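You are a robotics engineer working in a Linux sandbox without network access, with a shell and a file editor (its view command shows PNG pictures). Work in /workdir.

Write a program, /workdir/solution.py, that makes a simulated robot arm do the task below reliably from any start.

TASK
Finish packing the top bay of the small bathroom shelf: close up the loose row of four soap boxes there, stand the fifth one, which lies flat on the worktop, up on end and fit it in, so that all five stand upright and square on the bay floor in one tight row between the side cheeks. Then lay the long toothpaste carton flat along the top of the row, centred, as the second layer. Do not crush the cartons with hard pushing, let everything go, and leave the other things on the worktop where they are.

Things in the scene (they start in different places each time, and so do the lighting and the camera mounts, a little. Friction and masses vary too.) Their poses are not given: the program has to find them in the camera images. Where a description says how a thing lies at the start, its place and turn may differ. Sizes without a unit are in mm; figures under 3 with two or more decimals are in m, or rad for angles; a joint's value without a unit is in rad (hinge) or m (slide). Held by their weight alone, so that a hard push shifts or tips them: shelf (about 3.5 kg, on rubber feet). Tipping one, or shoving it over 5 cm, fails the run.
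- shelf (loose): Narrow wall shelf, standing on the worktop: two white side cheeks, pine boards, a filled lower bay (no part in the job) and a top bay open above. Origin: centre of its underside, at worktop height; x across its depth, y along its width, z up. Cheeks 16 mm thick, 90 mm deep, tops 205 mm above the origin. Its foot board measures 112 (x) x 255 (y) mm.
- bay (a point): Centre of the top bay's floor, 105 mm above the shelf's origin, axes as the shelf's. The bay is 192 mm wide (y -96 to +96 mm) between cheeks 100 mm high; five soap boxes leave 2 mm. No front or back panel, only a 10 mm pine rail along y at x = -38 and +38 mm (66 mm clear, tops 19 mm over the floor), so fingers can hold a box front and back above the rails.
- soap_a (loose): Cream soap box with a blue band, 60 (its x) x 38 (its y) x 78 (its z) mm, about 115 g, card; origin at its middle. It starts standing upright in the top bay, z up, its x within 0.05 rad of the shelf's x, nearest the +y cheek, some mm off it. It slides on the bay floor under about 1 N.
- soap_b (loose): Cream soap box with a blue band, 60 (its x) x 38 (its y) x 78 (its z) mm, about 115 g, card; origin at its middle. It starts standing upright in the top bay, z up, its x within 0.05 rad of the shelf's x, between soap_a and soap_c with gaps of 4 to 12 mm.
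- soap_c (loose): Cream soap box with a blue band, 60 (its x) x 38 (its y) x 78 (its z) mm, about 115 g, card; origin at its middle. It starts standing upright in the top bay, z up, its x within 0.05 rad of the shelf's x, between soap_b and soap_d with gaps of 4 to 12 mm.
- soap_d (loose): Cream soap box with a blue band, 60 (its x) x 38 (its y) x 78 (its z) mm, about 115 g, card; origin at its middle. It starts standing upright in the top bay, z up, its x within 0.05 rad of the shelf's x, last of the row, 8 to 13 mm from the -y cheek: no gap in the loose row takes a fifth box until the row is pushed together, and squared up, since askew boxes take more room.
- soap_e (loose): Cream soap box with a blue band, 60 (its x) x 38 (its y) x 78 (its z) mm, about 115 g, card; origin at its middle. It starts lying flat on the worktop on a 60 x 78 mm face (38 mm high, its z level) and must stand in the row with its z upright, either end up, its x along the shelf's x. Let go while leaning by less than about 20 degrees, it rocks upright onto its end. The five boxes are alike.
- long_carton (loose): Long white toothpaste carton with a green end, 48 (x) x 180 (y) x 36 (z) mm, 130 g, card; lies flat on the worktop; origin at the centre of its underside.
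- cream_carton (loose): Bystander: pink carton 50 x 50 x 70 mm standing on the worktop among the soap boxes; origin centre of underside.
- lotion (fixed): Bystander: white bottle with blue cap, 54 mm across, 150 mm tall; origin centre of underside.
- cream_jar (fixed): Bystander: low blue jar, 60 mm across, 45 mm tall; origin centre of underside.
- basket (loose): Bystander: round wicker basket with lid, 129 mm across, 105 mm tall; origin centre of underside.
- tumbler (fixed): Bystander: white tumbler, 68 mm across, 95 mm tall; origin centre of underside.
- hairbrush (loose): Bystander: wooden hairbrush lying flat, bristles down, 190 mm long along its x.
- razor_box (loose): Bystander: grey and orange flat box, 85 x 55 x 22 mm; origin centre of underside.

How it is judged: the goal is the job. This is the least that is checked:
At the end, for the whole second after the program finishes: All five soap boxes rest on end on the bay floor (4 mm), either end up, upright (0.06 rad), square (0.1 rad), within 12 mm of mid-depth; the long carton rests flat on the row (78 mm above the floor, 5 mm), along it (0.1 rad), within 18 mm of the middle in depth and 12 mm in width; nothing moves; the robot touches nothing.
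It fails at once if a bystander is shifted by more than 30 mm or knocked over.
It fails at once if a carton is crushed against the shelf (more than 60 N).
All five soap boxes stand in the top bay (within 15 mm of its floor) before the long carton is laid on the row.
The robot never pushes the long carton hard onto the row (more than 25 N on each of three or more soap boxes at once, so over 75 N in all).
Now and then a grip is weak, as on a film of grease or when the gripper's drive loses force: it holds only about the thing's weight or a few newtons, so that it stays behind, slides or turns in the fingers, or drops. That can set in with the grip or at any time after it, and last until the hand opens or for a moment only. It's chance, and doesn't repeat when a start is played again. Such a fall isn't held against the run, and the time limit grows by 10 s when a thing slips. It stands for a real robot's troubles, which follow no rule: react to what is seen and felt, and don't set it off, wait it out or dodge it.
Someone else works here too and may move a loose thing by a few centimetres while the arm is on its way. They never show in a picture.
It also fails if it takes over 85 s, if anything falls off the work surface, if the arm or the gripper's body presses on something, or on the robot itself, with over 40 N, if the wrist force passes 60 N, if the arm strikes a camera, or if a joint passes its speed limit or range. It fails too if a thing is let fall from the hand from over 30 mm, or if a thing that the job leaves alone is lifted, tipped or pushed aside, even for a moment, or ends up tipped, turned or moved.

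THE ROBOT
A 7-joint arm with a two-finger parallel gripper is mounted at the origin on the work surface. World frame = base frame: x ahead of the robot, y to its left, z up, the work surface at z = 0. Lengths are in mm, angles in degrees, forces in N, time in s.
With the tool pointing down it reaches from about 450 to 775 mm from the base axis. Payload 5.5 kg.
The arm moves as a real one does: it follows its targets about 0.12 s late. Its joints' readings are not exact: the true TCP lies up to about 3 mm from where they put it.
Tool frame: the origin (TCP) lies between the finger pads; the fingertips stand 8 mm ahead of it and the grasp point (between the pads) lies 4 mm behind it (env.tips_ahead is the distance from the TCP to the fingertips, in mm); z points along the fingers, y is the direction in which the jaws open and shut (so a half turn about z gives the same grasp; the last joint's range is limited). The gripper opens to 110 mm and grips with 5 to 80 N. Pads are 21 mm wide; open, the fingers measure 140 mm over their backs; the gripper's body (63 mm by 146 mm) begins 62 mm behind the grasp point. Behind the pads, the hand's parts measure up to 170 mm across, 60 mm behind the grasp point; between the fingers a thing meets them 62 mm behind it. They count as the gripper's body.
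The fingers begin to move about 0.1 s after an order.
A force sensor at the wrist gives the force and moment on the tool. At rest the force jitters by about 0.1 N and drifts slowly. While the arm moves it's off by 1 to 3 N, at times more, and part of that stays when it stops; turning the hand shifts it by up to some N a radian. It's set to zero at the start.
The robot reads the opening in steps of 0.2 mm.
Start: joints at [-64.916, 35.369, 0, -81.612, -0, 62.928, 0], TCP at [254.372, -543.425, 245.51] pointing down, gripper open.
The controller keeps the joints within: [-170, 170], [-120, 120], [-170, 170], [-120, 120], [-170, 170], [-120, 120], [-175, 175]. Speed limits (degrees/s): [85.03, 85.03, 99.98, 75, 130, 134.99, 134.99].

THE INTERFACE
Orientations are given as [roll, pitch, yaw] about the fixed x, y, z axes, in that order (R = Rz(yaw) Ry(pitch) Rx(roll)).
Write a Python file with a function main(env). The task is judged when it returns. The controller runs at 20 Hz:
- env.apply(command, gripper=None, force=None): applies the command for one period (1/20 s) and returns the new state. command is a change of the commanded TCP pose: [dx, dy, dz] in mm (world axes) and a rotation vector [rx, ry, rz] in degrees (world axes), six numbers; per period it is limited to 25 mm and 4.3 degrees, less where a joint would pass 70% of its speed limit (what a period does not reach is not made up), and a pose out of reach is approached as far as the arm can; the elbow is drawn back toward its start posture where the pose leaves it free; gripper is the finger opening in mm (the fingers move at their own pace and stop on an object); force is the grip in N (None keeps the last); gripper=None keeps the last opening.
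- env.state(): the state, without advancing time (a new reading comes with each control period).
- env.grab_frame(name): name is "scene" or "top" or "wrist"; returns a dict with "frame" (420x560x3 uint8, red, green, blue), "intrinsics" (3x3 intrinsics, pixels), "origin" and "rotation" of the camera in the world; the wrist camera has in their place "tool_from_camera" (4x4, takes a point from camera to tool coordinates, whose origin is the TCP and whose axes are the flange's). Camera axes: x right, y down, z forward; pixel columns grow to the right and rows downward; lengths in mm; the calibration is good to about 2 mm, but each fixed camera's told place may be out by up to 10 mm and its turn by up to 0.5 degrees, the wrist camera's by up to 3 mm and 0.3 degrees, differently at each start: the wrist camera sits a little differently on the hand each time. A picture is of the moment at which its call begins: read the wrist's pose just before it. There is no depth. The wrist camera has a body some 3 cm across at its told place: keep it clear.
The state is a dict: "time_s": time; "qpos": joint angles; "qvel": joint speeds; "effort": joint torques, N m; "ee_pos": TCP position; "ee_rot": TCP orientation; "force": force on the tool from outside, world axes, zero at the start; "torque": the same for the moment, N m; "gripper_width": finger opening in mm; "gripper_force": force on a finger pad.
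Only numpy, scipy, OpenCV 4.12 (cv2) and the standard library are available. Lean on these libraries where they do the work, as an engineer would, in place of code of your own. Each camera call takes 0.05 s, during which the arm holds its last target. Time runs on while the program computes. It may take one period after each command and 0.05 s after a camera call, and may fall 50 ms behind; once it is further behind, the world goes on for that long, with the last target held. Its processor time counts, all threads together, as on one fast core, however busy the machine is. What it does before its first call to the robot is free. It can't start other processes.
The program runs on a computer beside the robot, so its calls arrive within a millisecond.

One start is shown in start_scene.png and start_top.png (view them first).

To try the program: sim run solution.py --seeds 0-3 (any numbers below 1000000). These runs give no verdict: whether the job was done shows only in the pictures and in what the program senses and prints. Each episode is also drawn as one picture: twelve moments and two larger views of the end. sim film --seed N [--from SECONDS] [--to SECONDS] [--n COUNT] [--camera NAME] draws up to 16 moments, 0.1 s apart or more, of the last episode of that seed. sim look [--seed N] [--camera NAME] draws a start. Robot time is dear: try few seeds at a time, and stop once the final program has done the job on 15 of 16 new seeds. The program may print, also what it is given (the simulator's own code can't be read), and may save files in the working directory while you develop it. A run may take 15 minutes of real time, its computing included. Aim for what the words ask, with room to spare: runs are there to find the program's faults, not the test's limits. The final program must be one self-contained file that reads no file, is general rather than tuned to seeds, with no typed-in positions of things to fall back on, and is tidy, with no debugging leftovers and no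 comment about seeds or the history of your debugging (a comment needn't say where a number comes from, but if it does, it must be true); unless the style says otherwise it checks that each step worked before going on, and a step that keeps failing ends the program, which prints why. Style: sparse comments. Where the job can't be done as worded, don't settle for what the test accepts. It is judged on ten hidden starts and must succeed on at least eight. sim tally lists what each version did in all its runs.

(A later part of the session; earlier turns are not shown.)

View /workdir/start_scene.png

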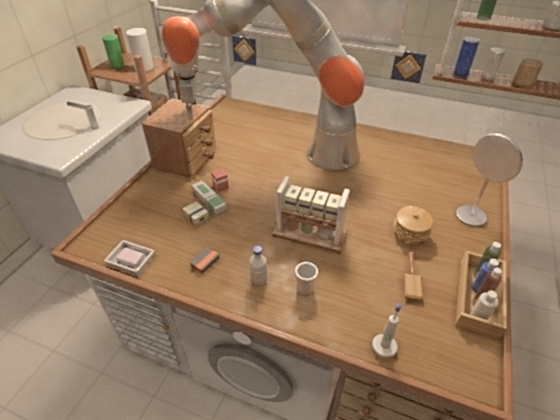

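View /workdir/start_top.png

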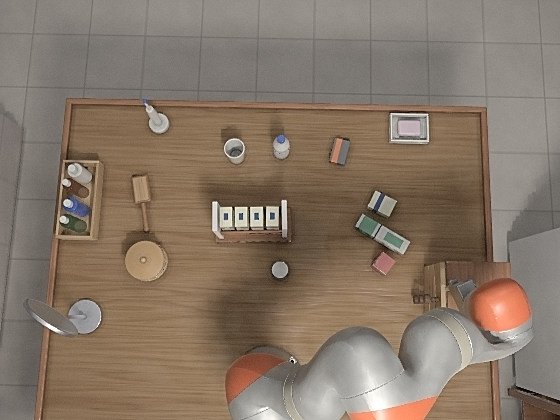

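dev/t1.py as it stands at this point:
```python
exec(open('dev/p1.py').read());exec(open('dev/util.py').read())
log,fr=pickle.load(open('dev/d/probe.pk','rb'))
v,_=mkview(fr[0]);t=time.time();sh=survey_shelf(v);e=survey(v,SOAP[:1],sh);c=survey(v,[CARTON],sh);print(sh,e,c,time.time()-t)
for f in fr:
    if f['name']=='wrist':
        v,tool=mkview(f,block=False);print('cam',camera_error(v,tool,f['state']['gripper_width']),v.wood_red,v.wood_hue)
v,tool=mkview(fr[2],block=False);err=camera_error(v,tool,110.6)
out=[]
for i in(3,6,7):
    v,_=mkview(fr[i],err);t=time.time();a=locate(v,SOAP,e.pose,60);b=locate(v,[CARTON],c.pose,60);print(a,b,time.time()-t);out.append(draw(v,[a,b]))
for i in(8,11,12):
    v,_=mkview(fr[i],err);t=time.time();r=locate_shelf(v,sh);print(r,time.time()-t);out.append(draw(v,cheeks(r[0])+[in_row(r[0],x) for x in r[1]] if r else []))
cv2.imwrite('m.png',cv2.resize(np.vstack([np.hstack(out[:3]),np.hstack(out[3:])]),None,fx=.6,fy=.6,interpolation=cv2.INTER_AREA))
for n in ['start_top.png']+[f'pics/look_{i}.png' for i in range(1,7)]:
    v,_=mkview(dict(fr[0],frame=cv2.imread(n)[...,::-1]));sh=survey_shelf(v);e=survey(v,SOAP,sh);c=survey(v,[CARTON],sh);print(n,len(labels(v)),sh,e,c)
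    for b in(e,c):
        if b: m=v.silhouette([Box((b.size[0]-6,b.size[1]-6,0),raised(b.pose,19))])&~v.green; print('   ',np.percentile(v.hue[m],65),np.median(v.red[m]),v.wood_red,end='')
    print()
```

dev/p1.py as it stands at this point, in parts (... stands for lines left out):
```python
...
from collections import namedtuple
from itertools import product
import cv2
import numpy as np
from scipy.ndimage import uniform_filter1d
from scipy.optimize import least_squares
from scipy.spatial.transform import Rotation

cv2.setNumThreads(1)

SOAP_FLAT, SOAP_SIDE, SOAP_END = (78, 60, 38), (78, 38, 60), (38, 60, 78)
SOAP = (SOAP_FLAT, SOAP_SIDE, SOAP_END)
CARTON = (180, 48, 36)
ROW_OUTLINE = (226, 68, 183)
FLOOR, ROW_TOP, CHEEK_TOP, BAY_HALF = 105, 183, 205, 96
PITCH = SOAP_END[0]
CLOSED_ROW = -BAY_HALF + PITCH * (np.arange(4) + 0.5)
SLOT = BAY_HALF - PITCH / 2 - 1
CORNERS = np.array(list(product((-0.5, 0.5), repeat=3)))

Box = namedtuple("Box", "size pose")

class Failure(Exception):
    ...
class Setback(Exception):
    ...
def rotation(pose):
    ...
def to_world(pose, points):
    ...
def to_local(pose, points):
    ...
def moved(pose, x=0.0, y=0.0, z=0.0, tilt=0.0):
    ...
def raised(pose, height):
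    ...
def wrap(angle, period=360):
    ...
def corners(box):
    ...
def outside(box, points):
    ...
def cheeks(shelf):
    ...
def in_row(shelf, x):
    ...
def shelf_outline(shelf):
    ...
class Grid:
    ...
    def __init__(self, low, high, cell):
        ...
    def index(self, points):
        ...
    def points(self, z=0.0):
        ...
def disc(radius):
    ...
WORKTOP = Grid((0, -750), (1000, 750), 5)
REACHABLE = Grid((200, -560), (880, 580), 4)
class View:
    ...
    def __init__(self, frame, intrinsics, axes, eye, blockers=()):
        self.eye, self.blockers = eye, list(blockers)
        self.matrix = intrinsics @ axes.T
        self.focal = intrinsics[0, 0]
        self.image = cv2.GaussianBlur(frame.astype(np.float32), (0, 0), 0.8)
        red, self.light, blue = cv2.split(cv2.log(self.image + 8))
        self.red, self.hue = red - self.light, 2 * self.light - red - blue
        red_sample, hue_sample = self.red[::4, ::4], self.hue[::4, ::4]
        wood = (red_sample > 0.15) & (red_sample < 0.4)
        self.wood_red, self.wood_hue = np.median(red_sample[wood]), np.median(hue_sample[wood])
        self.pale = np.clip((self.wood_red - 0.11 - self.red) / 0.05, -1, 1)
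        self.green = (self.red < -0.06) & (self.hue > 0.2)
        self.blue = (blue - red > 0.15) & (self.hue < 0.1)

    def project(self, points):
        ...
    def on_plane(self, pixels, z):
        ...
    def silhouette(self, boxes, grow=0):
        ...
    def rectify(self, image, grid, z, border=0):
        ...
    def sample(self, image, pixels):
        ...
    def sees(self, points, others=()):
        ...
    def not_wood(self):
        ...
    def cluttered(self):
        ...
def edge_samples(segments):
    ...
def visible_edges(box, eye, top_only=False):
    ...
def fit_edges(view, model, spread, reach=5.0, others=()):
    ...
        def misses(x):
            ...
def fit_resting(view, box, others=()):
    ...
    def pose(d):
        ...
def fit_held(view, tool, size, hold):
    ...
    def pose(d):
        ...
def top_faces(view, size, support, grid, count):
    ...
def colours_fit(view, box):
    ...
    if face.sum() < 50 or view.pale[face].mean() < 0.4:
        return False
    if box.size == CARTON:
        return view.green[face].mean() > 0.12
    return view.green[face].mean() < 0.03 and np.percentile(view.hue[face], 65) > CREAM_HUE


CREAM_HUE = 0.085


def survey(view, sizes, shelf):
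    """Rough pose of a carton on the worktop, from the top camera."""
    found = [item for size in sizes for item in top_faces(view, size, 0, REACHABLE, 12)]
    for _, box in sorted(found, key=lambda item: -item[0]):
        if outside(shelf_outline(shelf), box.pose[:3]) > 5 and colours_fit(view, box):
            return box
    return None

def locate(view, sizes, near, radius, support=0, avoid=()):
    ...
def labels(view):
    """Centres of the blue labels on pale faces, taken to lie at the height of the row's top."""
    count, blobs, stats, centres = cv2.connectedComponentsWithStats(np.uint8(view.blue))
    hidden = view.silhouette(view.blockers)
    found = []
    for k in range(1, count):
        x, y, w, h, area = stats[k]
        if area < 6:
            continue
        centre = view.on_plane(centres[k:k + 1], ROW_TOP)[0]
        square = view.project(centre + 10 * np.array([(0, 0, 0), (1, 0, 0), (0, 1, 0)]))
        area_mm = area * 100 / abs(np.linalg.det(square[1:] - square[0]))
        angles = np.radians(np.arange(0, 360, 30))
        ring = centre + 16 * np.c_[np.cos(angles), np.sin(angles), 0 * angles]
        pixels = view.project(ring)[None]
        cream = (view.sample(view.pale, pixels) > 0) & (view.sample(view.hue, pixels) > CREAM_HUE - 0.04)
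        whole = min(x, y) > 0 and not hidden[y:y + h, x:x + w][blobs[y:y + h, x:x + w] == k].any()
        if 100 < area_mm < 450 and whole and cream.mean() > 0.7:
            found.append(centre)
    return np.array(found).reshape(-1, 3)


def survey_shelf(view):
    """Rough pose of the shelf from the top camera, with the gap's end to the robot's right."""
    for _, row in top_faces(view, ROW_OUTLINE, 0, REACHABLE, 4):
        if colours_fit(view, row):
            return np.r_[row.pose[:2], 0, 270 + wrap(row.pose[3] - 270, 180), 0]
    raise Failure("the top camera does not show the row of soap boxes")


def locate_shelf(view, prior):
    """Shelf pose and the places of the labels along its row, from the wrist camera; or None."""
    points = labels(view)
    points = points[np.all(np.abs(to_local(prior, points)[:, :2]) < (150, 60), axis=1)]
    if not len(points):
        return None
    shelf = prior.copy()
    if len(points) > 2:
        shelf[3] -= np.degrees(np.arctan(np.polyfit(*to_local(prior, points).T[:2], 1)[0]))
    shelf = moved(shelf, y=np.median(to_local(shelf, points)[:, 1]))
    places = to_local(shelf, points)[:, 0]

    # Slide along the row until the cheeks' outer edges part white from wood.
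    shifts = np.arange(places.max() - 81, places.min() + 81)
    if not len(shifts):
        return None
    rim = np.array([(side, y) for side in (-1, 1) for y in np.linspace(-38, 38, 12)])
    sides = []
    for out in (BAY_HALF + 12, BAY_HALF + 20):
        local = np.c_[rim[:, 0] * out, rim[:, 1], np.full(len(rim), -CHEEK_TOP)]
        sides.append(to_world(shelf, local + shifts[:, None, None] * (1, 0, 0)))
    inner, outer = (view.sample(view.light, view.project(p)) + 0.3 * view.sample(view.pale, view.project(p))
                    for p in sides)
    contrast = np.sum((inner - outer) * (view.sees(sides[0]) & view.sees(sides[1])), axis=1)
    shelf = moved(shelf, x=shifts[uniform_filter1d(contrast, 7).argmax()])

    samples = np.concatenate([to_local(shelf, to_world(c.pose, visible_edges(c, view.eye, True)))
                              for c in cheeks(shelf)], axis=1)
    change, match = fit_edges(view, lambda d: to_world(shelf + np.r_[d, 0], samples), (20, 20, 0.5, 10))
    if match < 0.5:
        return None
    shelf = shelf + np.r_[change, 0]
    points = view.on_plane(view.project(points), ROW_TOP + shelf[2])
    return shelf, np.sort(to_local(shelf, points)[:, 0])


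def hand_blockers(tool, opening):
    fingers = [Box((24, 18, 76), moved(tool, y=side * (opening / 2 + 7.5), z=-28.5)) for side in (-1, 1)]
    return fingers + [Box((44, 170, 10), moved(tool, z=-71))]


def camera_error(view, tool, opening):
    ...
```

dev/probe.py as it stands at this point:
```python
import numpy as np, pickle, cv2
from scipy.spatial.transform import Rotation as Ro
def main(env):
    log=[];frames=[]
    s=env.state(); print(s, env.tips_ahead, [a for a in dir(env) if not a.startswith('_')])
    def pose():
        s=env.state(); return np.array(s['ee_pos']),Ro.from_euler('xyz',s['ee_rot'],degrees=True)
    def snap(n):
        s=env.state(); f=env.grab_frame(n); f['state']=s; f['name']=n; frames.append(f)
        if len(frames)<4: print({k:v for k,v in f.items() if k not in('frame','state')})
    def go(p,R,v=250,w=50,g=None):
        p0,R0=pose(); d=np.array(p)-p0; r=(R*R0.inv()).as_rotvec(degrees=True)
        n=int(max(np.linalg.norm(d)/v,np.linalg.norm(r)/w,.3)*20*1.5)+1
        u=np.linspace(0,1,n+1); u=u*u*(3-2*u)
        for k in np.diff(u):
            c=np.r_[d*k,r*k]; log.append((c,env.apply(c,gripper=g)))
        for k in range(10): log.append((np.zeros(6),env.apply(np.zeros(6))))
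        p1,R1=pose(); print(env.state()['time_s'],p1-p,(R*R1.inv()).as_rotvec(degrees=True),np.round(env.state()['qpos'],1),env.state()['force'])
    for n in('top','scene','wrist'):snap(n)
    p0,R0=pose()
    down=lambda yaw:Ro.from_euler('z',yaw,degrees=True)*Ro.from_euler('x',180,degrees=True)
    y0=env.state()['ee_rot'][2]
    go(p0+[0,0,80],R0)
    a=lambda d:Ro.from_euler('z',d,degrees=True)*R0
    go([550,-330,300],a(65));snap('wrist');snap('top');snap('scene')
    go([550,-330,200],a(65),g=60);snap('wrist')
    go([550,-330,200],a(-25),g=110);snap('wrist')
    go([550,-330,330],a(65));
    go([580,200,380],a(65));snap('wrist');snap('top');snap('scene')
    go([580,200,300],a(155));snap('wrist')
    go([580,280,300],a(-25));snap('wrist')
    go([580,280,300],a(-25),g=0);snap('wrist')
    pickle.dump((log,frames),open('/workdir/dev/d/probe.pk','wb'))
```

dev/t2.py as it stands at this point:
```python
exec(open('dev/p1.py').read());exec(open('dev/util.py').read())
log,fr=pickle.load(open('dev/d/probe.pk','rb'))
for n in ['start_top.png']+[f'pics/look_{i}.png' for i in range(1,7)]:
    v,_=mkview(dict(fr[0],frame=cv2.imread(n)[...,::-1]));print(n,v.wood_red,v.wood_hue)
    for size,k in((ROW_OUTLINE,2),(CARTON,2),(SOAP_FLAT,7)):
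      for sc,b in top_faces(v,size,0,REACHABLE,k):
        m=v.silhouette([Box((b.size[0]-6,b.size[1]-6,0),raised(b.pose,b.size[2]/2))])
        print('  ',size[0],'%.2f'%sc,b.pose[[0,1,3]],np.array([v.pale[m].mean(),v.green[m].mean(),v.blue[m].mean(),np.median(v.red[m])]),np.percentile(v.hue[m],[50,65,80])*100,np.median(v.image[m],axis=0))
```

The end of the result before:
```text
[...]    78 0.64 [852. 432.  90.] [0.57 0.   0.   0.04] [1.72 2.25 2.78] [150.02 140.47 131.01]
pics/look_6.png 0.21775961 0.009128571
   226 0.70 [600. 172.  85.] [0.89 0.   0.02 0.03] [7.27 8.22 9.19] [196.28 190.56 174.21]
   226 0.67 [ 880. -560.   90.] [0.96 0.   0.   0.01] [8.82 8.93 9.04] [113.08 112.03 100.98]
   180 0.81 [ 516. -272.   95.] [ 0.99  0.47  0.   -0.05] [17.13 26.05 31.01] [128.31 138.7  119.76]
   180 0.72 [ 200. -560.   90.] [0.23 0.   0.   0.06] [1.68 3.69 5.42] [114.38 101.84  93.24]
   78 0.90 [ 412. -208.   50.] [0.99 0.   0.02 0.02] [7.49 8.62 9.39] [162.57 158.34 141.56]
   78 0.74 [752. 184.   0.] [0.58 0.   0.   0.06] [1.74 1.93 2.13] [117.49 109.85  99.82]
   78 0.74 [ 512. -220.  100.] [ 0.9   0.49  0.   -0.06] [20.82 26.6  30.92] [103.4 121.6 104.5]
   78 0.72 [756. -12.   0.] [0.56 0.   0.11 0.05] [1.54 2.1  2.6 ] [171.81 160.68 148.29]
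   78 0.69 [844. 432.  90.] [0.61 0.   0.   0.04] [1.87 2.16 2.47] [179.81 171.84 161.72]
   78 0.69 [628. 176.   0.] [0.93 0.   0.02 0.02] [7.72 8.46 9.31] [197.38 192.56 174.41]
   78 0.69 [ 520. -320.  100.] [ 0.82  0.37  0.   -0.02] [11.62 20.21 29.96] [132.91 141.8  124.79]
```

```bash
cd /workdir; python3 - <<'E'
s=open('dev/p1.py').read()
s=s.replace('''

CREAM_HUE = 0.085

''','\n').replace('ROW_OUTLINE = (226, 68, 183)\n','ROW_OUTLINE = (226, 68, 183)\nCREAM_HUE = 0.05\n').replace('> CREAM_HUE - 0.04','> CREAM_HUE - 0.02')
s=s.replace("if colours_fit(view, row):","if colours_fit(view, row) and view.blue[view.silhouette([row])].any():")
s=s.replace("blue - red > 0.15","blue - red > 0.12")
open('dev/p1.py','w').write(s)
E
python3 dev/t1.py
```

View /workdir/m.png

```text
[540. 236.   0. 260.   0.] Box(size=(78, 60, 38), pose=array([ 448., -208.,   19.,   90.,    0.])) Box(size=(180, 48, 36), pose=array([ 552., -428.,   18.,  100.,    0.])) 0.25486278533935547
cam [2.69 0.53 1.22] 0.29059553 -0.0439713
cam [2.64 0.53 1.3 ] 0.26746893 -0.030445576
cam [0. 0. 0.] 0.26571465 -0.031167507
cam [2.74 0.57 1.36] 0.26295495 -0.03204322
cam [2.64 0.66 1.17] 0.26550722 -0.027910233
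cam [2.76 0.57 1.36] 0.2709818 -0.027791023
cam [2.48 1.29 1.3 ] 0.26232362 -0.02955389
cam [ 1.85 -2.94 -0.72] 0.2650051 -0.029978275
Box(size=(78, 60, 38), pose=array([ 447.18, -212.36,   19.  ,   82.48,    0.  ])) Box(size=(180, 48, 36), pose=array([ 548.63, -432.25,   18.  ,   96.87,    0.  ])) 0.1825418472290039
None Box(size=(180, 48, 36), pose=array([ 548.26, -431.93,   18.  ,   96.91,    0.  ])) 0.1929917335510254
Box(size=(78, 60, 38), pose=array([ 446.08, -211.41,   19.  ,   82.85,    0.  ])) Box(size=(180, 48, 36), pose=array([ 548.2 , -431.73,   18.  ,   96.91,    0.  ])) 0.15815353393554688
(array([534.19, 229.07,  -0.78, 257.87,   0.  ]), array([-72.55, -25.8 ,  20.53,  66.8 ])) 0.01889324188232422
(array([534.07, 230.56,   1.17, 257.73,   0.  ]), array([-70.89, -24.55,  21.47,  67.5 ])) 0.01342320442199707
(array([532.51, 232.92,  -4.05, 256.65,   0.  ]), array([-69.82, -22.34,  24.65,  71.59])) 0.014318466186523438
start_top.png 4 [504.  76.   0. 270.   0.] Box(size=(78, 60, 38), pose=array([ 572., -344.,   19.,   60.,    0.])) Box(size=(180, 48, 36), pose=array([ 472., -344.,   18.,   60.,    0.]))
    0.07754402 0.010762215 0.19415975    0.07193458 -0.006808758 0.19415975
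pics/look_1.png 4 [540. 332.   0. 280.   0.] Box(size=(78, 60, 38), pose=array([ 388., -156.,   19.,   80.,    0.])) Box(size=(180, 48, 36), pose=array([ 536., -196.,   18.,   70.,    0.]))
    0.07655511 0.010560751 0.20466542    0.069516726 -0.0026993752 0.20466542
pics/look_2.png 2 [540. 236.   0. 260.   0.] Box(size=(78, 60, 38), pose=array([ 448., -208.,   19.,   90.,    0.])) Box(size=(180, 48, 36), pose=array([ 552., -428.,   18.,  100.,    0.]))
    0.08130541 0.017941952 0.22680283    0.08181464 0.00038790703 0.22680283
pics/look_3.png 4 [644. 212.   0. 275.   0.] Box(size=(78, 60, 38), pose=array([ 524., -320.,   19.,   30.,    0.])) Box(size=(180, 48, 36), pose=array([ 352., -252.,   18.,  100.,    0.]))
    0.07884395 0.0097568035 0.20498896    0.06850269 -0.0025510788 0.20498896
pics/look_4.png 4 [652. 120.   0. 260.   0.] Box(size=(78, 60, 38), pose=array([ 588., -236.,   19.,   40.,    0.])) Box(size=(180, 48, 36), pose=array([ 460., -212.,   18.,  105.,    0.]))
    0.06621418 0.01706934 0.20576072    0.06189375 0.0014491081 0.20576072
pics/look_5.png 4 [544. 264.   0. 265.   0.] Box(size=(78, 60, 38), pose=array([ 604., -164.,   19.,   50.,    0.])) Box(size=(180, 48, 36), pose=array([ 416., -324.,   18.,   90.,    0.]))
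    0.08186066 0.013779402 0.2184534    0.05890131 0.02605486 0.2184534
pics/look_6.png 1 [600. 172.   0. 265.   0.] Box(size=(78, 60, 38), pose=array([ 412., -208.,   19.,   50.,    0.])) Box(size=(180, 48, 36), pose=array([ 516., -272.,   18.,   95.,    0.]))
    0.08620741 0.022931814 0.21775961    0.09350599 0.01485157 0.21775961
```

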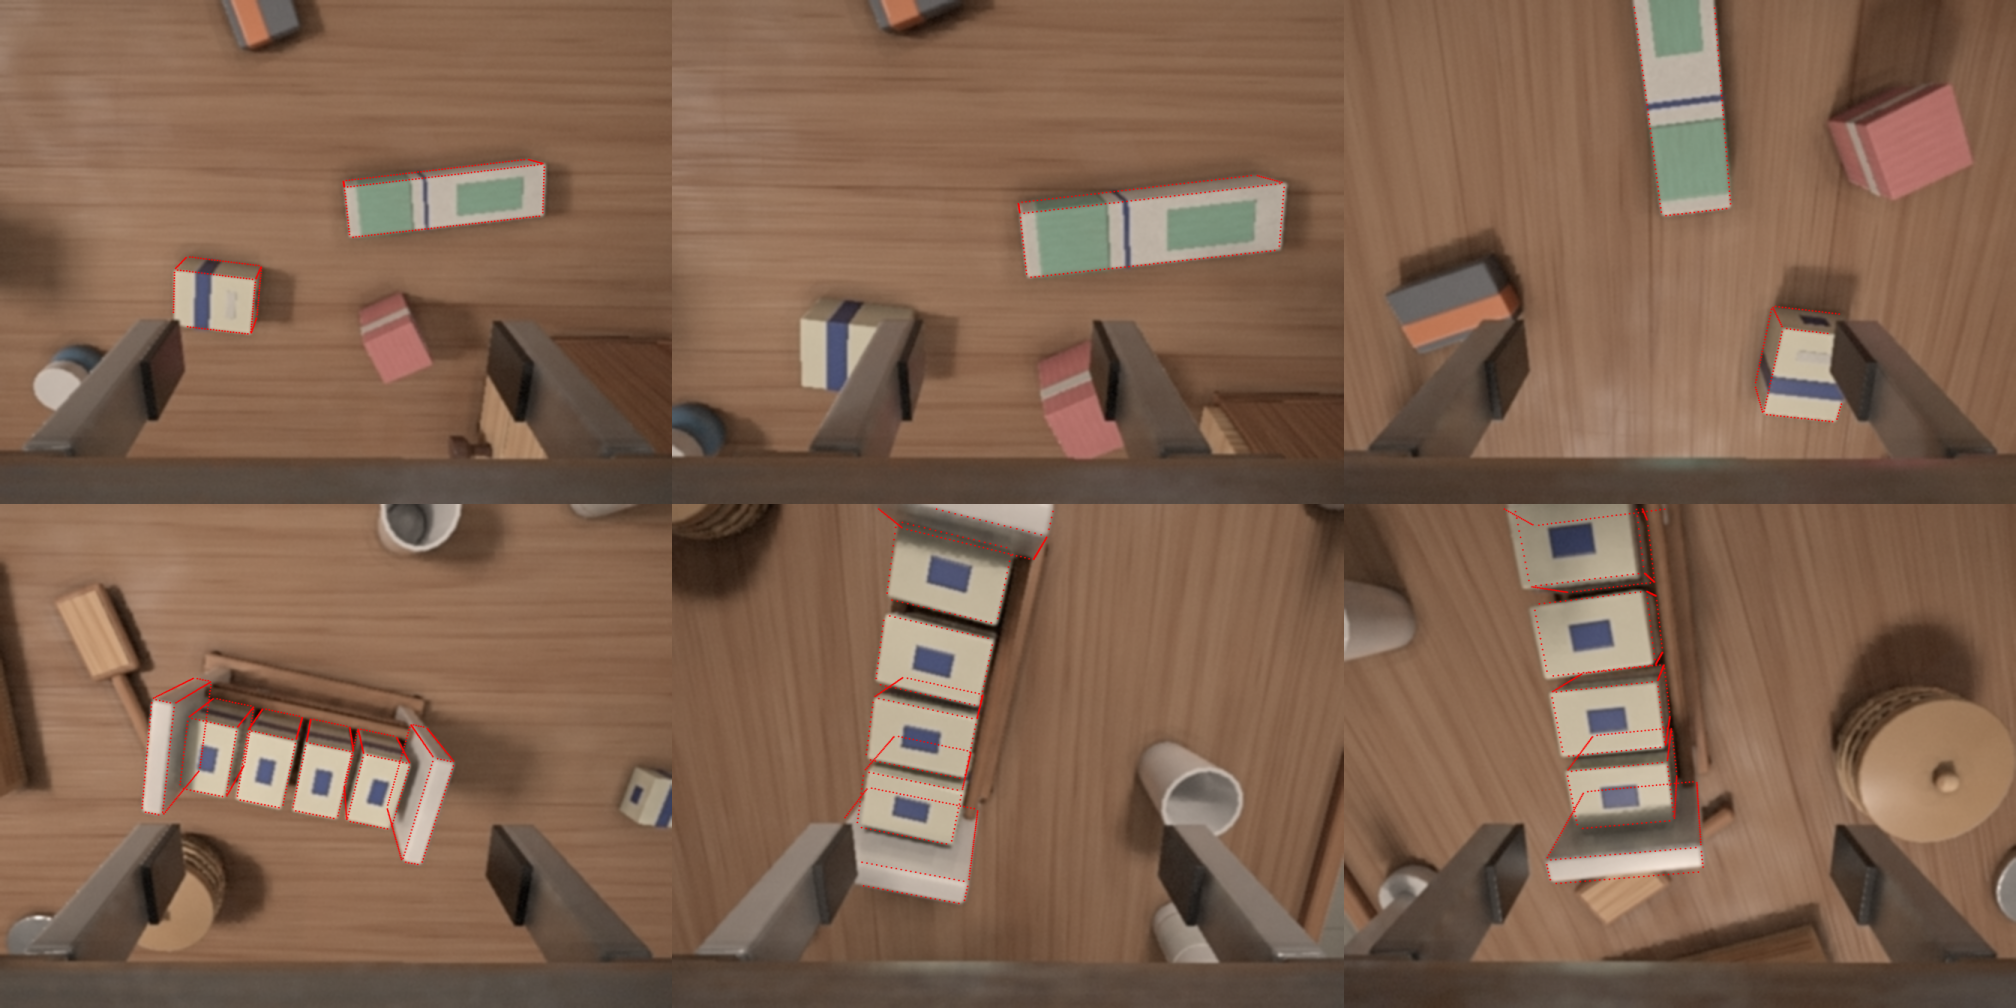

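```bash
cd /workdir; python3 - <<'E'
s=open('dev/p1.py').read()
a=s.index("    samples = np.concatenate([to_local(shelf, to_world(c.pose")
b=s.index("def hand_blockers")
s=s[:a]+'''    shelf = fit_shelf(view, shelf)
    return None if shelf is None else (shelf, np.sort(to_local(shelf, points)[:, 0]))


def fit_shelf(view, shelf):
    samples = np.concatenate([to_local(shelf, to_world(c.pose, visible_edges(c, view.eye, True)))
                              for c in cheeks(shelf)], axis=1)

    def pose(d):
        return shelf + (d[0], d[1], 0, d[2], 0)

    change, match = fit_edges(view, lambda d: to_world(pose(d), samples), (10, 10, 5))
    return pose(change) if match > 0.5 else None


'''+s[b:]
s+='''

def carve_heights(top, scene):
    """Upper bound on the height of things, from their silhouettes in the two fixed cameras."""
    masks = cv2.dilate(top.cluttered(), disc(1)), cv2.dilate(scene.cluttered(), disc(5))
    solid = np.ones(WORKTOP.size[::-1], bool)
    heights = np.zeros(solid.shape, np.float32)
    for z in range(10, 220, 15):
        for view, mask in zip((top, scene), masks):
            solid &= view.rectify(mask, WORKTOP, z, border=1) > 0.5
        heights[solid] = z + 10
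    return cv2.morphologyEx(heights, cv2.MORPH_OPEN, np.ones((5, 5), np.uint8))


# ---------------------------------------------------------------- arm

SHOULDER, UPPER_ARM, FOREARM, WRIST_TO_TCP = 360, 420, 400, 275.5
JOINT_SPEED = 0.56 * np.array([85, 85, 100, 75, 130, 135, 135])
PERIOD = 0.05
GRIP = 20


def joints(poses):
    """Joint angles with the elbow upright, which is the posture the controller tends to."""
    axes = rotation(poses)
    x, y, z = np.moveaxis(poses[..., :3] - WRIST_TO_TCP * axes[..., 2], -1, 0)
    r, z = np.hypot(x, y), z - SHOULDER
    cosine = (r ** 2 + z ** 2 - UPPER_ARM ** 2 - FOREARM ** 2) / (2 * UPPER_ARM * FOREARM)
    q1, bend = np.arctan2(y, x), np.arccos(np.clip(cosine, -1, 1))
    q2 = np.arctan2(r, z) - np.arctan2(FOREARM * np.sin(bend), UPPER_ARM + FOREARM * np.cos(bend))
    forearm = Rotation.from_euler("ZY", np.c_[q1.ravel(), (q2 + bend).ravel()]).as_matrix()
    wrist = np.swapaxes(forearm.reshape(axes.shape), -1, -2) @ axes
    q5, q6 = np.arctan2(wrist[..., 1, 2], wrist[..., 0, 2]), np.arccos(wrist[..., 2, 2])
    q7 = np.arctan2(wrist[..., 2, 1], -wrist[..., 2, 0])
    return np.degrees(np.stack([q1, q2, 0 * q1, -bend, q5, q6, q7], -1))


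def comfortable(q):
    return np.all((q > (-160, -110, -1, -117, -130, 25, -155)) & (q < (160, 110, 1, -25, 130, 105, 155)), -1)


def joint_time(a, b):
    return np.max(np.abs(a - b) / JOINT_SPEED, axis=-1)


def ring(radius, z):
    angles = np.radians(np.arange(0, 360, 45))
    return np.c_[radius * np.cos(angles), radius * np.sin(angles), np.full(8, z)]


HAND = np.vstack([list(product((-32, 0, 32), np.linspace(-85, 85, 7), (-64, -130))),
                  list(product((-98, -62), (-18, 18), (-110, -150))),
                  ring(55, -150), ring(55, -195), ring(85, -240), ring(85, -290), ring(70, -345)])


def finger_points(opening):
    sides = [side * (opening / 2 + depth) for side in (-1, 1) for depth in (0, 7.5, 15)]
    return np.array(list(product((-10.5, 0, 10.5), sides, (8, -28))))


def swept_points(poses, extra):
    """World points of the hand, the forearm's underside and `extra` tool points, for each pose."""
    axes = rotation(poses)
    points = np.vstack([HAND, extra]) @ np.swapaxes(axes, -1, -2) + poses[:, None, :3]
    q = np.radians(joints(poses))
    slope = q[:, 1] - q[:, 3]
    back = -np.c_[np.sin(slope) * np.cos(q[:, 0]), np.sin(slope) * np.sin(q[:, 0]), np.cos(slope)]
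    wrist = poses[:, :3] - WRIST_TO_TCP * axes[..., 2] - (0, 0, 100)
    return np.concatenate([points, wrist[:, None] + back[:, None] * np.array([[90], [170]])], axis=1)


class Arm:
    def __init__(self, env):
        self.env, self.state = env, env.state()
        self.opening, self.grip, self.held_width = 110, GRIP, None
        self.camera_error = np.zeros(3)
        self.pose = np.array([0, 0, 0, 180 + self.state["qpos"][0] - self.state["qpos"][6], 0])
        self.resync()

    def measured(self):
        axes = Rotation.from_euler("xyz", self.state["ee_rot"], degrees=True).as_matrix()
        yaw, tilt = np.degrees(np.arctan2((axes[0, 1], axes[2, 0]), (-axes[1, 1], -axes[2, 2])))
        return np.r_[self.state["ee_pos"], self.pose[3] + wrap(yaw - self.pose[3]), tilt], axes

    def resync(self):
        self.pose, self.axes = self.measured()

    def step(self, pose):
        axes = rotation(pose)
        turn = Rotation.from_matrix(axes @ self.axes.T).as_rotvec(degrees=True)
        self.state = self.env.apply(np.r_[pose[:3] - self.pose[:3], turn], self.opening, self.grip)
        self.pose, self.axes = np.array(pose), axes
        if self.held_width and self.state["gripper_width"] < self.held_width - 6:
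            self.held_width = None
            raise Setback("the carton left the fingers")

    def wait(self, periods):
        for _ in range(periods):
            self.step(self.pose)

    def follow(self, waypoints, speed=430, settle=True):
        path = [self.pose[None]]
        for goal in waypoints:
            start = path[-1][-1]
            path.append(np.linspace(start, goal, 2 + int(np.abs(goal - start).max() / 8))[1:])
        path = np.vstack(path)
        q, change = joints(path), np.diff(path, axis=0)
        if np.abs(np.diff(q, axis=0)).max() > 60 or q[:, 3].max() > -5 or q[:, 3].min() < -119.5:
            raise Failure(f"the way to {np.round(path[-1])} is out of the arm's range")
        durations = np.max([joint_time(q[1:], q[:-1]), np.linalg.norm(change[:, :3], axis=1) / speed,
                            np.linalg.norm(change[:, 3:], axis=1) / 78], axis=0)
        times = np.r_[0, np.cumsum(durations + 1e-6)]
        half = 3 if times[-1] > 0.6 else 2 if times[-1] > 0.15 else 1
        ticks = PERIOD * np.arange(1 - half, np.ceil(times[-1] / PERIOD) + half + 1)
        poses = np.transpose([np.interp(ticks, times, column) for column in path.T])
        for pose in uniform_filter1d(poses, 2 * half + 1, axis=0, mode="nearest"):
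            self.step(pose)
        if settle:
            self.settle()

    def move(self, goal, speed=430, settle=True):
        self.follow([goal], speed, settle)

    def settle(self):
        goal = self.pose
        for tick in range(24):
            self.step(self.pose)
            if np.abs(self.measured()[0] - goal).max() < 0.4:
                return
            if tick == 7:
                # The controller drops what a period does not reach, so command the remainder.
                self.resync()
                for pose in np.linspace(self.pose, goal, 12):
                    self.step(pose)
        raise Setback("the arm does not reach its target")

    def resting_force(self):
        readings = []
        for _ in range(3):
            self.wait(1)
            readings.append(self.state["force"])
        return np.mean(readings[1:], axis=0)

    def feel(self, direction, legs, limit, zero=None):
        """Advance by legs of (distance, speed) until the force against the motion passes `limit`."""
        zero = self.resting_force() if zero is None else zero
        steps = [np.full(n, distance / n) for distance, speed in legs
                 for n in [int(np.ceil(distance / speed / PERIOD))] if n > 0]
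        for length in np.concatenate(steps + [np.zeros(3)]):
            self.step(self.pose + np.r_[length * direction, 0, 0])
            if (zero - self.state["force"]) @ direction > limit:
                lag = (self.pose[:3] - self.state["ee_pos"]) @ direction
                self.step(self.pose - np.r_[lag * direction, 0, 0])
                return True
        return False

    def wait_for_fingers(self):
        self.wait(3)
        for _ in range(20):
            before = self.state["gripper_width"]
            self.wait(1)
            if abs(self.state["gripper_width"] - before) < 0.7:
                return

    def close_on(self, width):
        self.opening, self.grip = width - 25, GRIP
        self.wait_for_fingers()
        self.wait(2)
        if abs(self.state["gripper_width"] - width) > 4:
            raise Setback(f"the fingers closed to {self.state['gripper_width']:.0f} mm, not {width} mm")
        self.held_width = width

    def release(self, opening):
        self.held_width, self.opening = None, opening
        self.wait_for_fingers()

    def fixed_view(self, name):
        shot = self.env.grab_frame(name)
        axes = Rotation.from_euler("xyz", shot["rotation"], degrees=True).as_matrix()
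        return View(shot["frame"], shot["intrinsics"], axes, np.array(shot["origin"]))

    def wrist_view(self):
        self.state = self.env.state()
        tool, axes = self.measured()
        shot = self.env.grab_frame("wrist")
        mount = np.array(shot["tool_from_camera"])
        view = View(shot["frame"], shot["intrinsics"], axes @ mount[:3, :3],
                    tool[:3] + axes @ (mount[:3, 3] - self.camera_error),
                    hand_blockers(tool, self.state["gripper_width"]))
        return view, tool

    def calibrate_camera(self):
        view, tool = self.wrist_view()
        view.blockers = []
        self.camera_error = camera_error(view, tool, self.state["gripper_width"])


# ---------------------------------------------------------------- the job

DOWN = np.array([0, 0, -1.0])
GRASP_BEHIND_TCP = 4
LEAN = 8
CAMERA_TILT, CAMERA_AHEAD = -18, 36
LOW_CLUTTER = 72

Grasp = namedtuple("Grasp", "pose opening clearance")


def grasp_pose(box, yaw, offset=0.0, tilt=0.0):
    """Tool pose with the pads just under the box's top face, `offset` along it from the middle."""
    depth = 20 if box.size[2] > 70 else 15
    top = np.r_[box.pose[:3], yaw, 0]
    return moved(moved(top, x=offset, z=depth - box.size[2] / 2, tilt=tilt), z=GRASP_BEHIND_TCP)


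def hold_of(tool, box):
    x, _, z = to_local(tool, box.pose[:3])
    return np.array([x, z, -tool[4]])


def tool_for(poses, hold):
    """The tool poses that bring a held box to `poses`."""
    tools = np.array(poses, float)
    tools[..., 4] -= hold[2]
    tools[..., :3] -= rotation(tools) @ (hold[0], 0, hold[1])
    return tools


def held_box(tool, size, hold):
    return Box(size, moved(tool, x=hold[0], z=hold[1], tilt=hold[2]))


def load_points(size, hold):
    pose = np.array([hold[0], 0, hold[1], 0, 0])
    local = np.array(list(product(np.linspace(-0.5, 0.5, 5), (-0.5, 0.5), (-0.5, 0.5)))) * size
    return Rotation.from_euler("y", hold[2], degrees=True).apply(local) + pose[:3]


def yaws_for(box):
    """The tool yaws that grip the box across its width, within the last joint's range."""
    middle = 180 + np.degrees(np.arctan2(box.pose[1], box.pose[0]))
    yaws = middle + wrap(box.pose[3] - middle, 180) + np.array([-180, 0, 180])
    return yaws[np.abs(yaws - middle) < 150]


class Job:
    def __init__(self, env):
        self.arm = arm = Arm(env)
        self.home = arm.pose.copy()
        top, scene = arm.fixed_view("top"), arm.fixed_view("scene")
        arm.calibrate_camera()
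        self.shelf = survey_shelf(top)
        self.soap, self.carton = survey(top, [SOAP_FLAT], self.shelf), survey(top, [CARTON], self.shelf)
        if self.soap is None or self.carton is None:
            raise Failure("the top camera does not show both the loose soap box and the long carton")
        self.cells = WORKTOP.points()
        self.fixtures = carve_heights(top, scene) * (outside(self.soap, self.cells) > 20)
        self.nearby = np.zeros_like(self.fixtures)
        self.room = self.load = self.hold = self.loose = None

    # -- obstacles and travel

    def heights(self, margin):
        heights = np.maximum(self.fixtures, self.nearby)
        for box in filter(None, (shelf_outline(self.shelf), self.loose)):
            cells = outside(box, self.cells) < 3
            heights[cells] = np.maximum(heights[cells], box.pose[2] + box.size[2] / 2)
        return cv2.dilate(heights, disc(margin / WORKTOP.cell))

    def note_neighbours(self, view, box):
        """Map what stands around the box now: coarsely for the hand, finely for the fingers."""
        clutter = view.not_wood() & ~view.silhouette(view.blockers, 6) & ~view.silhouette([box], 4)
        clutter = cv2.morphologyEx(np.uint8(clutter), cv2.MORPH_OPEN, disc(3))
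        self.nearby = np.float32(LOW_CLUTTER) * (view.rectify(clutter, WORKTOP, 0) > 0.5)
        grid = Grid(box.pose[:2] - 130, box.pose[:2] + 130, 1.5)
        taken = view.rectify(clutter, grid, 0) > 0.5
        taken |= outside(shelf_outline(self.shelf), grid.points()) == 0
        if box.pose[2] > ROW_TOP:
            taken = np.any([outside(cheek, grid.points()) == 0 for cheek in cheeks(self.shelf)], axis=0)
        self.room = grid, grid.cell * cv2.distanceTransform(np.uint8(~taken), cv2.DIST_L2, 5)

    def carried_points(self):
        points = finger_points(self.arm.held_width or self.arm.opening)
        return np.vstack([points, load_points(self.load, self.hold)]) if self.arm.held_width else points

    def travel(self, goal):
        """Swing to the goal around the base, rising over whatever is in the way."""
        start = self.arm.pose
        path = np.linspace(start, goal, 40)
        radius, bearing = (np.linspace(f(start[1], start[0]), f(goal[1], goal[0]), 40)
                           for f in (np.hypot, np.arctan2))
        path[:, 0], path[:, 1] = radius * np.cos(bearing), radius * np.sin(bearing)
        points = swept_points(path, self.carried_points())
        lift = np.max(self.heights(25)[WORKTOP.index(points)] + 20 - points[..., 2], axis=1)
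        along = np.linspace(0, np.abs((goal - start) * (1, 1, 0, 2, 2)).max(), 40)
        needed = np.where(lift > 0, path[:, 2] + lift, 0)
        path[:, 2] = np.maximum(path[:, 2], np.max(needed - np.abs(along[:, None] - along), axis=1))
        self.arm.follow([*path, goal])

    def free_places(self, tilt, height, hold, size, heights):
        """Tool poses that put a held box, tilted and at a height, over open worktop."""
        spots = self.cells[::6, ::6].reshape(-1, 3)
        radius = np.hypot(spots[:, 0], spots[:, 1])
        spots = spots[(radius > 490) & (radius < 700) & (spots[:, 0] > 0.7 * radius)
                      & (heights[WORKTOP.index(spots)] == 0)]
        spots, turns = np.repeat(spots, 21, axis=0), np.tile(np.linspace(-150, 150, 21), len(spots))
        yaws = 180 + np.degrees(np.arctan2(spots[:, 1], spots[:, 0])) + turns
        poses = tool_for(np.c_[spots[:, :2], 0 * yaws + height, yaws, 0 * yaws + tilt], hold)
        poses = poses[comfortable(joints(poses))]
        points = swept_points(poses, np.vstack([finger_points(size[1] + 24), load_points(size, hold)]))
        under = heights[WORKTOP.index(points)]
        clear = np.all((under == 0) | (points[..., 2] > under + 10), axis=1)
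        return poses[clear & (points[:, :len(HAND), 2].min(axis=1) > 18)]

    # -- finding and picking

    def hover(self, point, yaw, height=170):
        """Look straight down on a point."""
        self.arm.opening = 110
        self.travel(moved(np.r_[point[:2], point[2] + height, yaw, 0], x=CAMERA_AHEAD, tilt=CAMERA_TILT))
        return self.arm.wrist_view()[0]

    def find(self, guess, sizes):
        outline = shelf_outline(self.shelf)
        for attempt in range(3):
            if attempt == 1:
                self.travel(self.home)
                guess = survey(self.arm.fixed_view("top"), sizes, self.shelf) or guess
            self.loose = guess
            yaw = min(yaws_for(guess), key=lambda yaw: abs(yaw - self.arm.pose[3]))
            view = self.hover(guess.pose[:3], yaw)
            box = locate(view, sizes, guess.pose, 90, avoid=[outline])
            if box and np.linalg.norm(box.pose[:2] - guess.pose[:2]) > 45:
                yaw = min(yaws_for(box), key=lambda yaw: abs(yaw - self.arm.pose[3]))
                view = self.hover(box.pose[:3], yaw)
                box = locate(view, sizes, box.pose, 30, avoid=[outline])
            if box:
                self.note_neighbours(view, box)
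                self.loose = None
                return box
        raise Failure("the carton is nowhere to be seen")

    def plan_grasp(self, box, yaw, offset=0.0, tilt=0.0):
        """Pick the opening and the place along the box that keep the fingers clear of neighbours."""
        grid, distance = self.room
        limit = min(box.size[0] / 2 - 19, 30)
        options = []
        for place, spare in product(np.unique(np.clip(offset + np.arange(-30, 31, 5), -limit, limit)),
                                    (24, 18, 12, 8)):
            pose = grasp_pose(box, yaw, place, tilt)
            clearance = distance[grid.index(to_world(pose, finger_points(box.size[1] + spare)))].min()
            merit = min(clearance, 12, spare / 2 + 3) - 0.12 * abs(place - offset) + 0.01 * spare
            options.append((merit, Grasp(pose, box.size[1] + spare, clearance)))
        return max(options, key=lambda option: option[0])[1]

    def pick(self, box, grasp):
        arm = self.arm
        self.loose = box
        self.travel(moved(grasp.pose, z=-60))
        self.loose = None
        support = box.pose[2] - box.size[2] / 2
        seen = locate(arm.wrist_view()[0], [box.size], box.pose, 25, support)
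        turn = wrap(seen.pose[3] - box.pose[3], 180) if seen else 0
        if seen is None or np.linalg.norm(seen.pose[:2] - box.pose[:2]) > 4 or abs(turn) > 4:
            raise Setback("the carton has been moved")
        pose = grasp.pose + np.r_[seen.pose[:3] - box.pose[:3], turn, 0]
        arm.opening = grasp.opening
        arm.wait(3)
        arm.move(pose, speed=130)
        self.load, self.hold = box.size, hold_of(pose, seen)
        arm.close_on(box.size[1])

    def check_hold(self):
        """See how the load sits in the fingers now; returns the picture with the load blanked out."""
        view, tool = self.arm.wrist_view()
        hold, match = fit_held(view, tool, self.load, self.hold)
        print("hold", self.hold, hold, match)
        if match < 0.7 or np.abs(hold - self.hold).max() > 3:
            starts = [self.hold + (0, slide, turn) for slide in (0, 7, 14) for turn in (-12, 0, 12)]
            hold, match = max((fit_held(view, tool, self.load, start) for start in starts),
                              key=lambda fit: fit[1])
            if match < 0.7 or abs(hold[2] - self.hold[2]) > 10 or hold[1] - self.hold[1] > 10:
                self.hold = hold if match > 0.7 else self.hold + (0, 25, 0)
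                raise Setback("the carton has slipped in the fingers")
            self.hold = hold
        view.blockers.append(held_box(tool, np.array(self.load) + 4, self.hold))
        return view

    def lower_and_release(self, height):
        """Set the load down on the worktop, which is expected `height` below it."""
        arm = self.arm
        if not arm.feel(DOWN, [(height - 6, 50), (14, 18), (30, 35)], 3.5):
            raise Setback("the carton does not touch the worktop")
        arm.release(min(self.load[1] + 30, 110))

    def put_aside(self):
        """Set the load down on the nearest open spot, the way up it was lifted."""
        arm, size = self.arm, self.load
        hold = self.hold
        for margin in (35, 20, 10):
            tilt = hold[2] + arm.pose[4]
            drop = np.max(-to_world(np.r_[0, 0, 0, 0, tilt], CORNERS * size)[:, 2])
            places = self.free_places(tilt, drop, hold, size, self.heights(margin))
            if len(places):
                place = places[joint_time(joints(places), joints(arm.pose)).argmin()]
                self.travel(raised(place, 25))
                self.lower_and_release(25)
                box = held_box(arm.pose, size, hold)
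                arm.move(raised(arm.pose, 60), settle=False)
                return Box(size, np.r_[box.pose[:2], size[2] / 2, box.pose[3], 0])
        raise Failure("there is no free spot to put the carton down")

    # -- the steps

    def look_at_shelf(self):
        self.arm.opening = 110
        for height in (300, 300, 340):
            self.travel(moved(self.shelf, x=15, z=-height))
            view = self.arm.wrist_view()[0]
            found = locate_shelf(view, self.shelf)
            if found:
                shift = np.linalg.norm(found[0][:2] - self.shelf[:2])
                self.shelf, places = found
                print("shelf", self.shelf, places)
                if shift < 25:
                    return view, places
        raise Failure("the wrist camera does not find the shelf")

    def close_row(self):
        arm = self.arm
        for _ in range(4):
            places = self.look_at_shelf()[1]
            if len(places) != 4:
                continue
            if places[-1] < CLOSED_ROW[-1] + 1.2:
                return
            try:
                self.push_row(places[-1])
            except Setback as setback:
                print(f"closing the row: {setback}")
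            arm.release(84)
            arm.move(np.r_[arm.pose[:2], CHEEK_TOP + 35, arm.pose[3:]], settle=False)
        raise Failure("the row of four does not close up")

    def push_row(self, place):
        """Grip the last box and slide it along the bay until the row stops at the far cheek."""
        arm = self.arm
        arm.opening = 84
        arm.move(moved(self.shelf, x=place, z=-CHEEK_TOP - 30))
        found = locate_shelf(arm.wrist_view()[0], self.shelf)
        print("pre", found)
        if found is None or np.linalg.norm(found[0][:2] - self.shelf[:2]) > 4:
            raise Setback("the shelf has been moved")
        arm.move(moved(self.shelf, x=place, z=-FLOOR - 48), speed=150)
        arm.close_on(SOAP_END[1])
        zero = arm.resting_force()
        arm.move(raised(arm.pose, 1), settle=False)
        along = -rotation(self.shelf)[:, 0]
        hit = arm.feel(along, [(place - CLOSED_ROW[-1] - 3, 30), (8, 5)], 9)
        print("push", hit, to_local(self.shelf, arm.pose[:3]), arm.state["force"], zero)

    def plan_stand_up(self, box):
        """A grasp and a set-down pose, most of a quarter turn apart, that both clear all else."""
        now = joints(self.arm.pose)
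        for margin in (35, 20, 10):
            heights = self.heights(margin)
            options = []
            for tilt, way in ((0, 1), (0, -1), (22, 1), (-22, -1), (42, 1), (-42, -1)):
                for yaw in yaws_for(box):
                    grasp = self.plan_grasp(box, yaw, -12 * way, tilt)
                    poses = np.array([grasp.pose, moved(grasp.pose, z=-60)])
                    points = swept_points(poses[:1], np.empty((0, 3)))[0]
                    blocked = np.any(points[:, 2] < heights[WORKTOP.index(points)] + 10)
                    if comfortable(joints(poses)).all() and not (tilt and (blocked or grasp.clearance < 5)):
                        cost = joint_time(now, joints(grasp.pose)) + 0.02 * abs(tilt - way * 42)
                        options.append((cost, way, grasp))
            plans = []
            for cost, way, grasp in sorted(options, key=lambda option: option[0]):
                lean = np.radians(LEAN)
                height = (box.size[0] * np.cos(lean) + box.size[2] * np.sin(lean)) / 2
                places = self.free_places(-way * (90 - LEAN), height, hold_of(grasp.pose, box),
                                          box.size, heights)
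                costs = joint_time(joints(places), joints(grasp.pose))
                costs += np.linalg.norm(places[:, :2] - self.shelf[:2], axis=1) / 1000
                for k in np.argsort(costs)[:8]:
                    q = joints(np.linspace(raised(grasp.pose, 60), raised(places[k], 60), 20))
                    if comfortable(q).all() and np.abs(np.diff(q, axis=0)).max() < 40:
                        plans.append((cost + costs[k], grasp, places[k]))
                        break
                if len(plans) == 2:
                    break
            if plans:
                print("plan", margin, plans)
                return min(plans, key=lambda plan: plan[0])[1:]
        raise Failure("there is no room to stand the soap box up")

    def stand_up(self, box):
        arm = self.arm
        grasp, place = self.plan_stand_up(box)
        self.pick(box, grasp)
        self.travel(raised(place, 22))
        self.lower_and_release(22)
        centre = held_box(arm.pose, self.load, self.hold).pose
        arm.move(raised(arm.pose, 55), settle=False)
        yaw = centre[3] + (0 if box.size == SOAP_FLAT else 90)
        return Box(SOAP_END, np.r_[centre[:2], SOAP_END[2] / 2, yaw, 0])

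    def pick_upright(self, box):
        yaw = min(yaws_for(box), key=lambda yaw: abs(yaw - self.arm.pose[3]) + abs(yaw - self.shelf[3]))
        self.pick(box, self.plan_grasp(box, yaw))

    def over_shelf(self, x, bottom, y=0.0):
        return tool_for(moved(self.shelf, x=x, y=y, z=-bottom - self.load[2] / 2), self.hold)

    def load_bottom(self):
        return corners(held_box(self.arm.pose, self.load, self.hold))[:, 2].min()

    def sight_shelf(self, x, y):
        """Check the hold and find the shelf past the load; returns the labels' places."""
        for height, back in ((25, 0), (25, 0), (70, 25), (25, 0)):
            self.travel(self.over_shelf(x + back, CHEEK_TOP + height, y))
            found = locate_shelf(self.check_hold(), self.shelf)
            print("sight", found)
            if found:
                shift = np.linalg.norm(found[0][:2] - self.shelf[:2])
                self.shelf, places = found
                if shift < 12:
                    return places
        raise Setback("the shelf is not in sight")

    def insert(self):
        """Lower the box beside the cheek, feel for the cheek and slide down along it."""
        arm = self.arm
        places = self.sight_shelf(SLOT + 62, 0)
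        along = rotation(self.shelf)[:, 0]
        arm.follow([self.over_shelf(SLOT - 3, CHEEK_TOP + 22), self.over_shelf(SLOT - 3, CHEEK_TOP + 6)], 200)
        zero = arm.resting_force()
        if arm.feel(DOWN, [(18, 40)], 4, zero):
            raise Setback("the soap box meets the top of the cheek")
        if not arm.feel(along, [(8, 6)], 1.5):
            raise Setback("the soap box does not find the cheek")
        print("cheek", to_local(self.shelf, held_box(arm.pose, self.load, self.hold).pose[:3]), arm.state["force"] - zero)
        arm.move(arm.pose - np.r_[along, 0, 0], settle=False)
        hit = arm.feel(DOWN, [(18, 25), (45, 50), (20, 30), (12, 18)], 5, zero)
        print("down", hit, self.load_bottom(), arm.state["force"] - zero)
        if abs(self.load_bottom() - FLOOR) > 6:
            raise Setback("the soap box jams on its way into the gap")
        arm.release(84)
        arm.move(raised(arm.pose, 80), settle=False)
        view, places = self.look_at_shelf()
        slot = in_row(self.shelf, SLOT)
        print("seated", fit_held(view, slot.pose, SOAP_END, np.zeros(3)))

    def lay_carton(self):
        arm = self.arm
        self.sight_shelf(-15, 95)
        arm.follow([self.over_shelf(0, CHEEK_TOP + 22), self.over_shelf(0, CHEEK_TOP + 6)], 200)
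        hit = arm.feel(DOWN, [(22, 35), (14, 18)], 4)
        print("down", hit, self.load_bottom(), arm.state["force"])
        if abs(self.load_bottom() - ROW_TOP) > 7:
            raise Setback("the long carton does not come down on the row")
        arm.release(80)
        arm.move(moved(self.shelf, z=-330))
        view = arm.wrist_view()[0]
        shelf = fit_shelf(view, self.shelf)
        box = locate(view, [CARTON], self.shelf, 20, ROW_TOP)
        print("final", shelf, box, box and to_local(shelf, box.pose[:3]))

    def run(self):
        self.close_row()
        box = self.find(self.soap, SOAP)
        box = self.stand_up(box)
        box = self.find(box, SOAP)
        self.pick_upright(box)
        self.insert()
        box = self.find(self.carton, [CARTON])
        self.pick_upright(box)
        self.lay_carton()


def main(env):
    try:
        Job(env).run()
    except Failure as failure:
        print(f"stopped: {failure}")
'''
open('solution.py','w').write(s)
E
cat > dev/wrap.py <<'E'

import pickle as _p, traceback as _tb, os as _os, builtins as _b
np.set_printoptions(precision=1,suppress=True,linewidth=200)
_main=main
class _Env:
    def __init__(s,env): s.e=env;s.log=[];s.fr=[];s.tips_ahead=8
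    def state(s): return s.e.state()
    def apply(s,c,g=None,f=None):
        st=s.e.apply(c,g,f);s.log.append((c,g,f,st));return st
    def grab_frame(s,n):
        st=s.e.state();f=s.e.grab_frame(n);s.fr.append(dict(f,state=st,name=n));return f
#HOOK
def main(env):
    global print
    E=_Env(env)
    print=lambda *a:_b.print('%.1f'%env.state()['time_s'],*a)
    try:_main(E)
    except BaseException: _b.print(_tb.format_exc())
    finally:
        n='/workdir/dev/d/r%03d.pk'%len(_os.listdir('/workdir/dev/d'));_p.dump((E.log,E.fr),open(n,'wb'));_b.print(n)
E
cat > dev/t3.py <<'E'
exec(open('solution.py').read());exec(open('dev/util.py').read())
log,fr=pickle.load(open('dev/d/probe.pk','rb'))
class E:
    def state(s):return fr[0]['state']
    def grab_frame(s,n):return [f for f in fr if f['name']==n][0]
t=time.time();j=Job(E());print(time.time()-t,j.arm.pose,joints(j.arm.pose))
v,tool=mkview(fr[3],j.arm.camera_error);b=locate(v,SOAP,j.soap.pose,90);j.note_neighbours(v,b);j.arm.pose=np.r_[b.pose[:2],190,262,-18]
t=time.time();print(j.plan_stand_up(b),time.time()-t)
c=lambda h:cv2.resize(cv2.applyColorMap(np.uint8(h),cv2.COLORMAP_TURBO).transpose(1,0,2)[::-1,::-1],None,fx=2,fy=2)
cv2.imwrite('m.png',np.vstack([np.hstack([c(j.fixtures),c(j.nearby)]),np.hstack([c(j.heights(0)),c(j.heights(35))])]))
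E
python3 dev/t3.py
```

View /workdir/m.png

```text
0.39432454109191895 [ 254.38 -543.42  245.51  115.08   -0.09] [-64.92  35.37  -0.   -81.61   0.    62.93  -0.  ]
plan 35 [(np.float64(2.8788843009319383), Grasp(pose=array([ 448.52, -201.95,   19.29,  262.51,   22.  ]), opening=84, clearance=np.float32(128.56512)), array([569.64,  31.12,  51.7 , 288.01, -60.  ])), (np.float64(5.25983668188432), Grasp(pose=array([ 448.52, -201.95,   19.29,   82.51,  -22.  ]), opening=84, clearance=np.float32(128.56512)), array([569.64,  31.12,  51.7 , 108.01,  60.  ]))]
(Grasp(pose=array([ 448.52, -201.95,   19.29,  262.51,   22.  ]), opening=84, clearance=np.float32(128.56512)), array([569.64,  31.12,  51.7 , 288.01, -60.  ])) 0.09340810775756836
```

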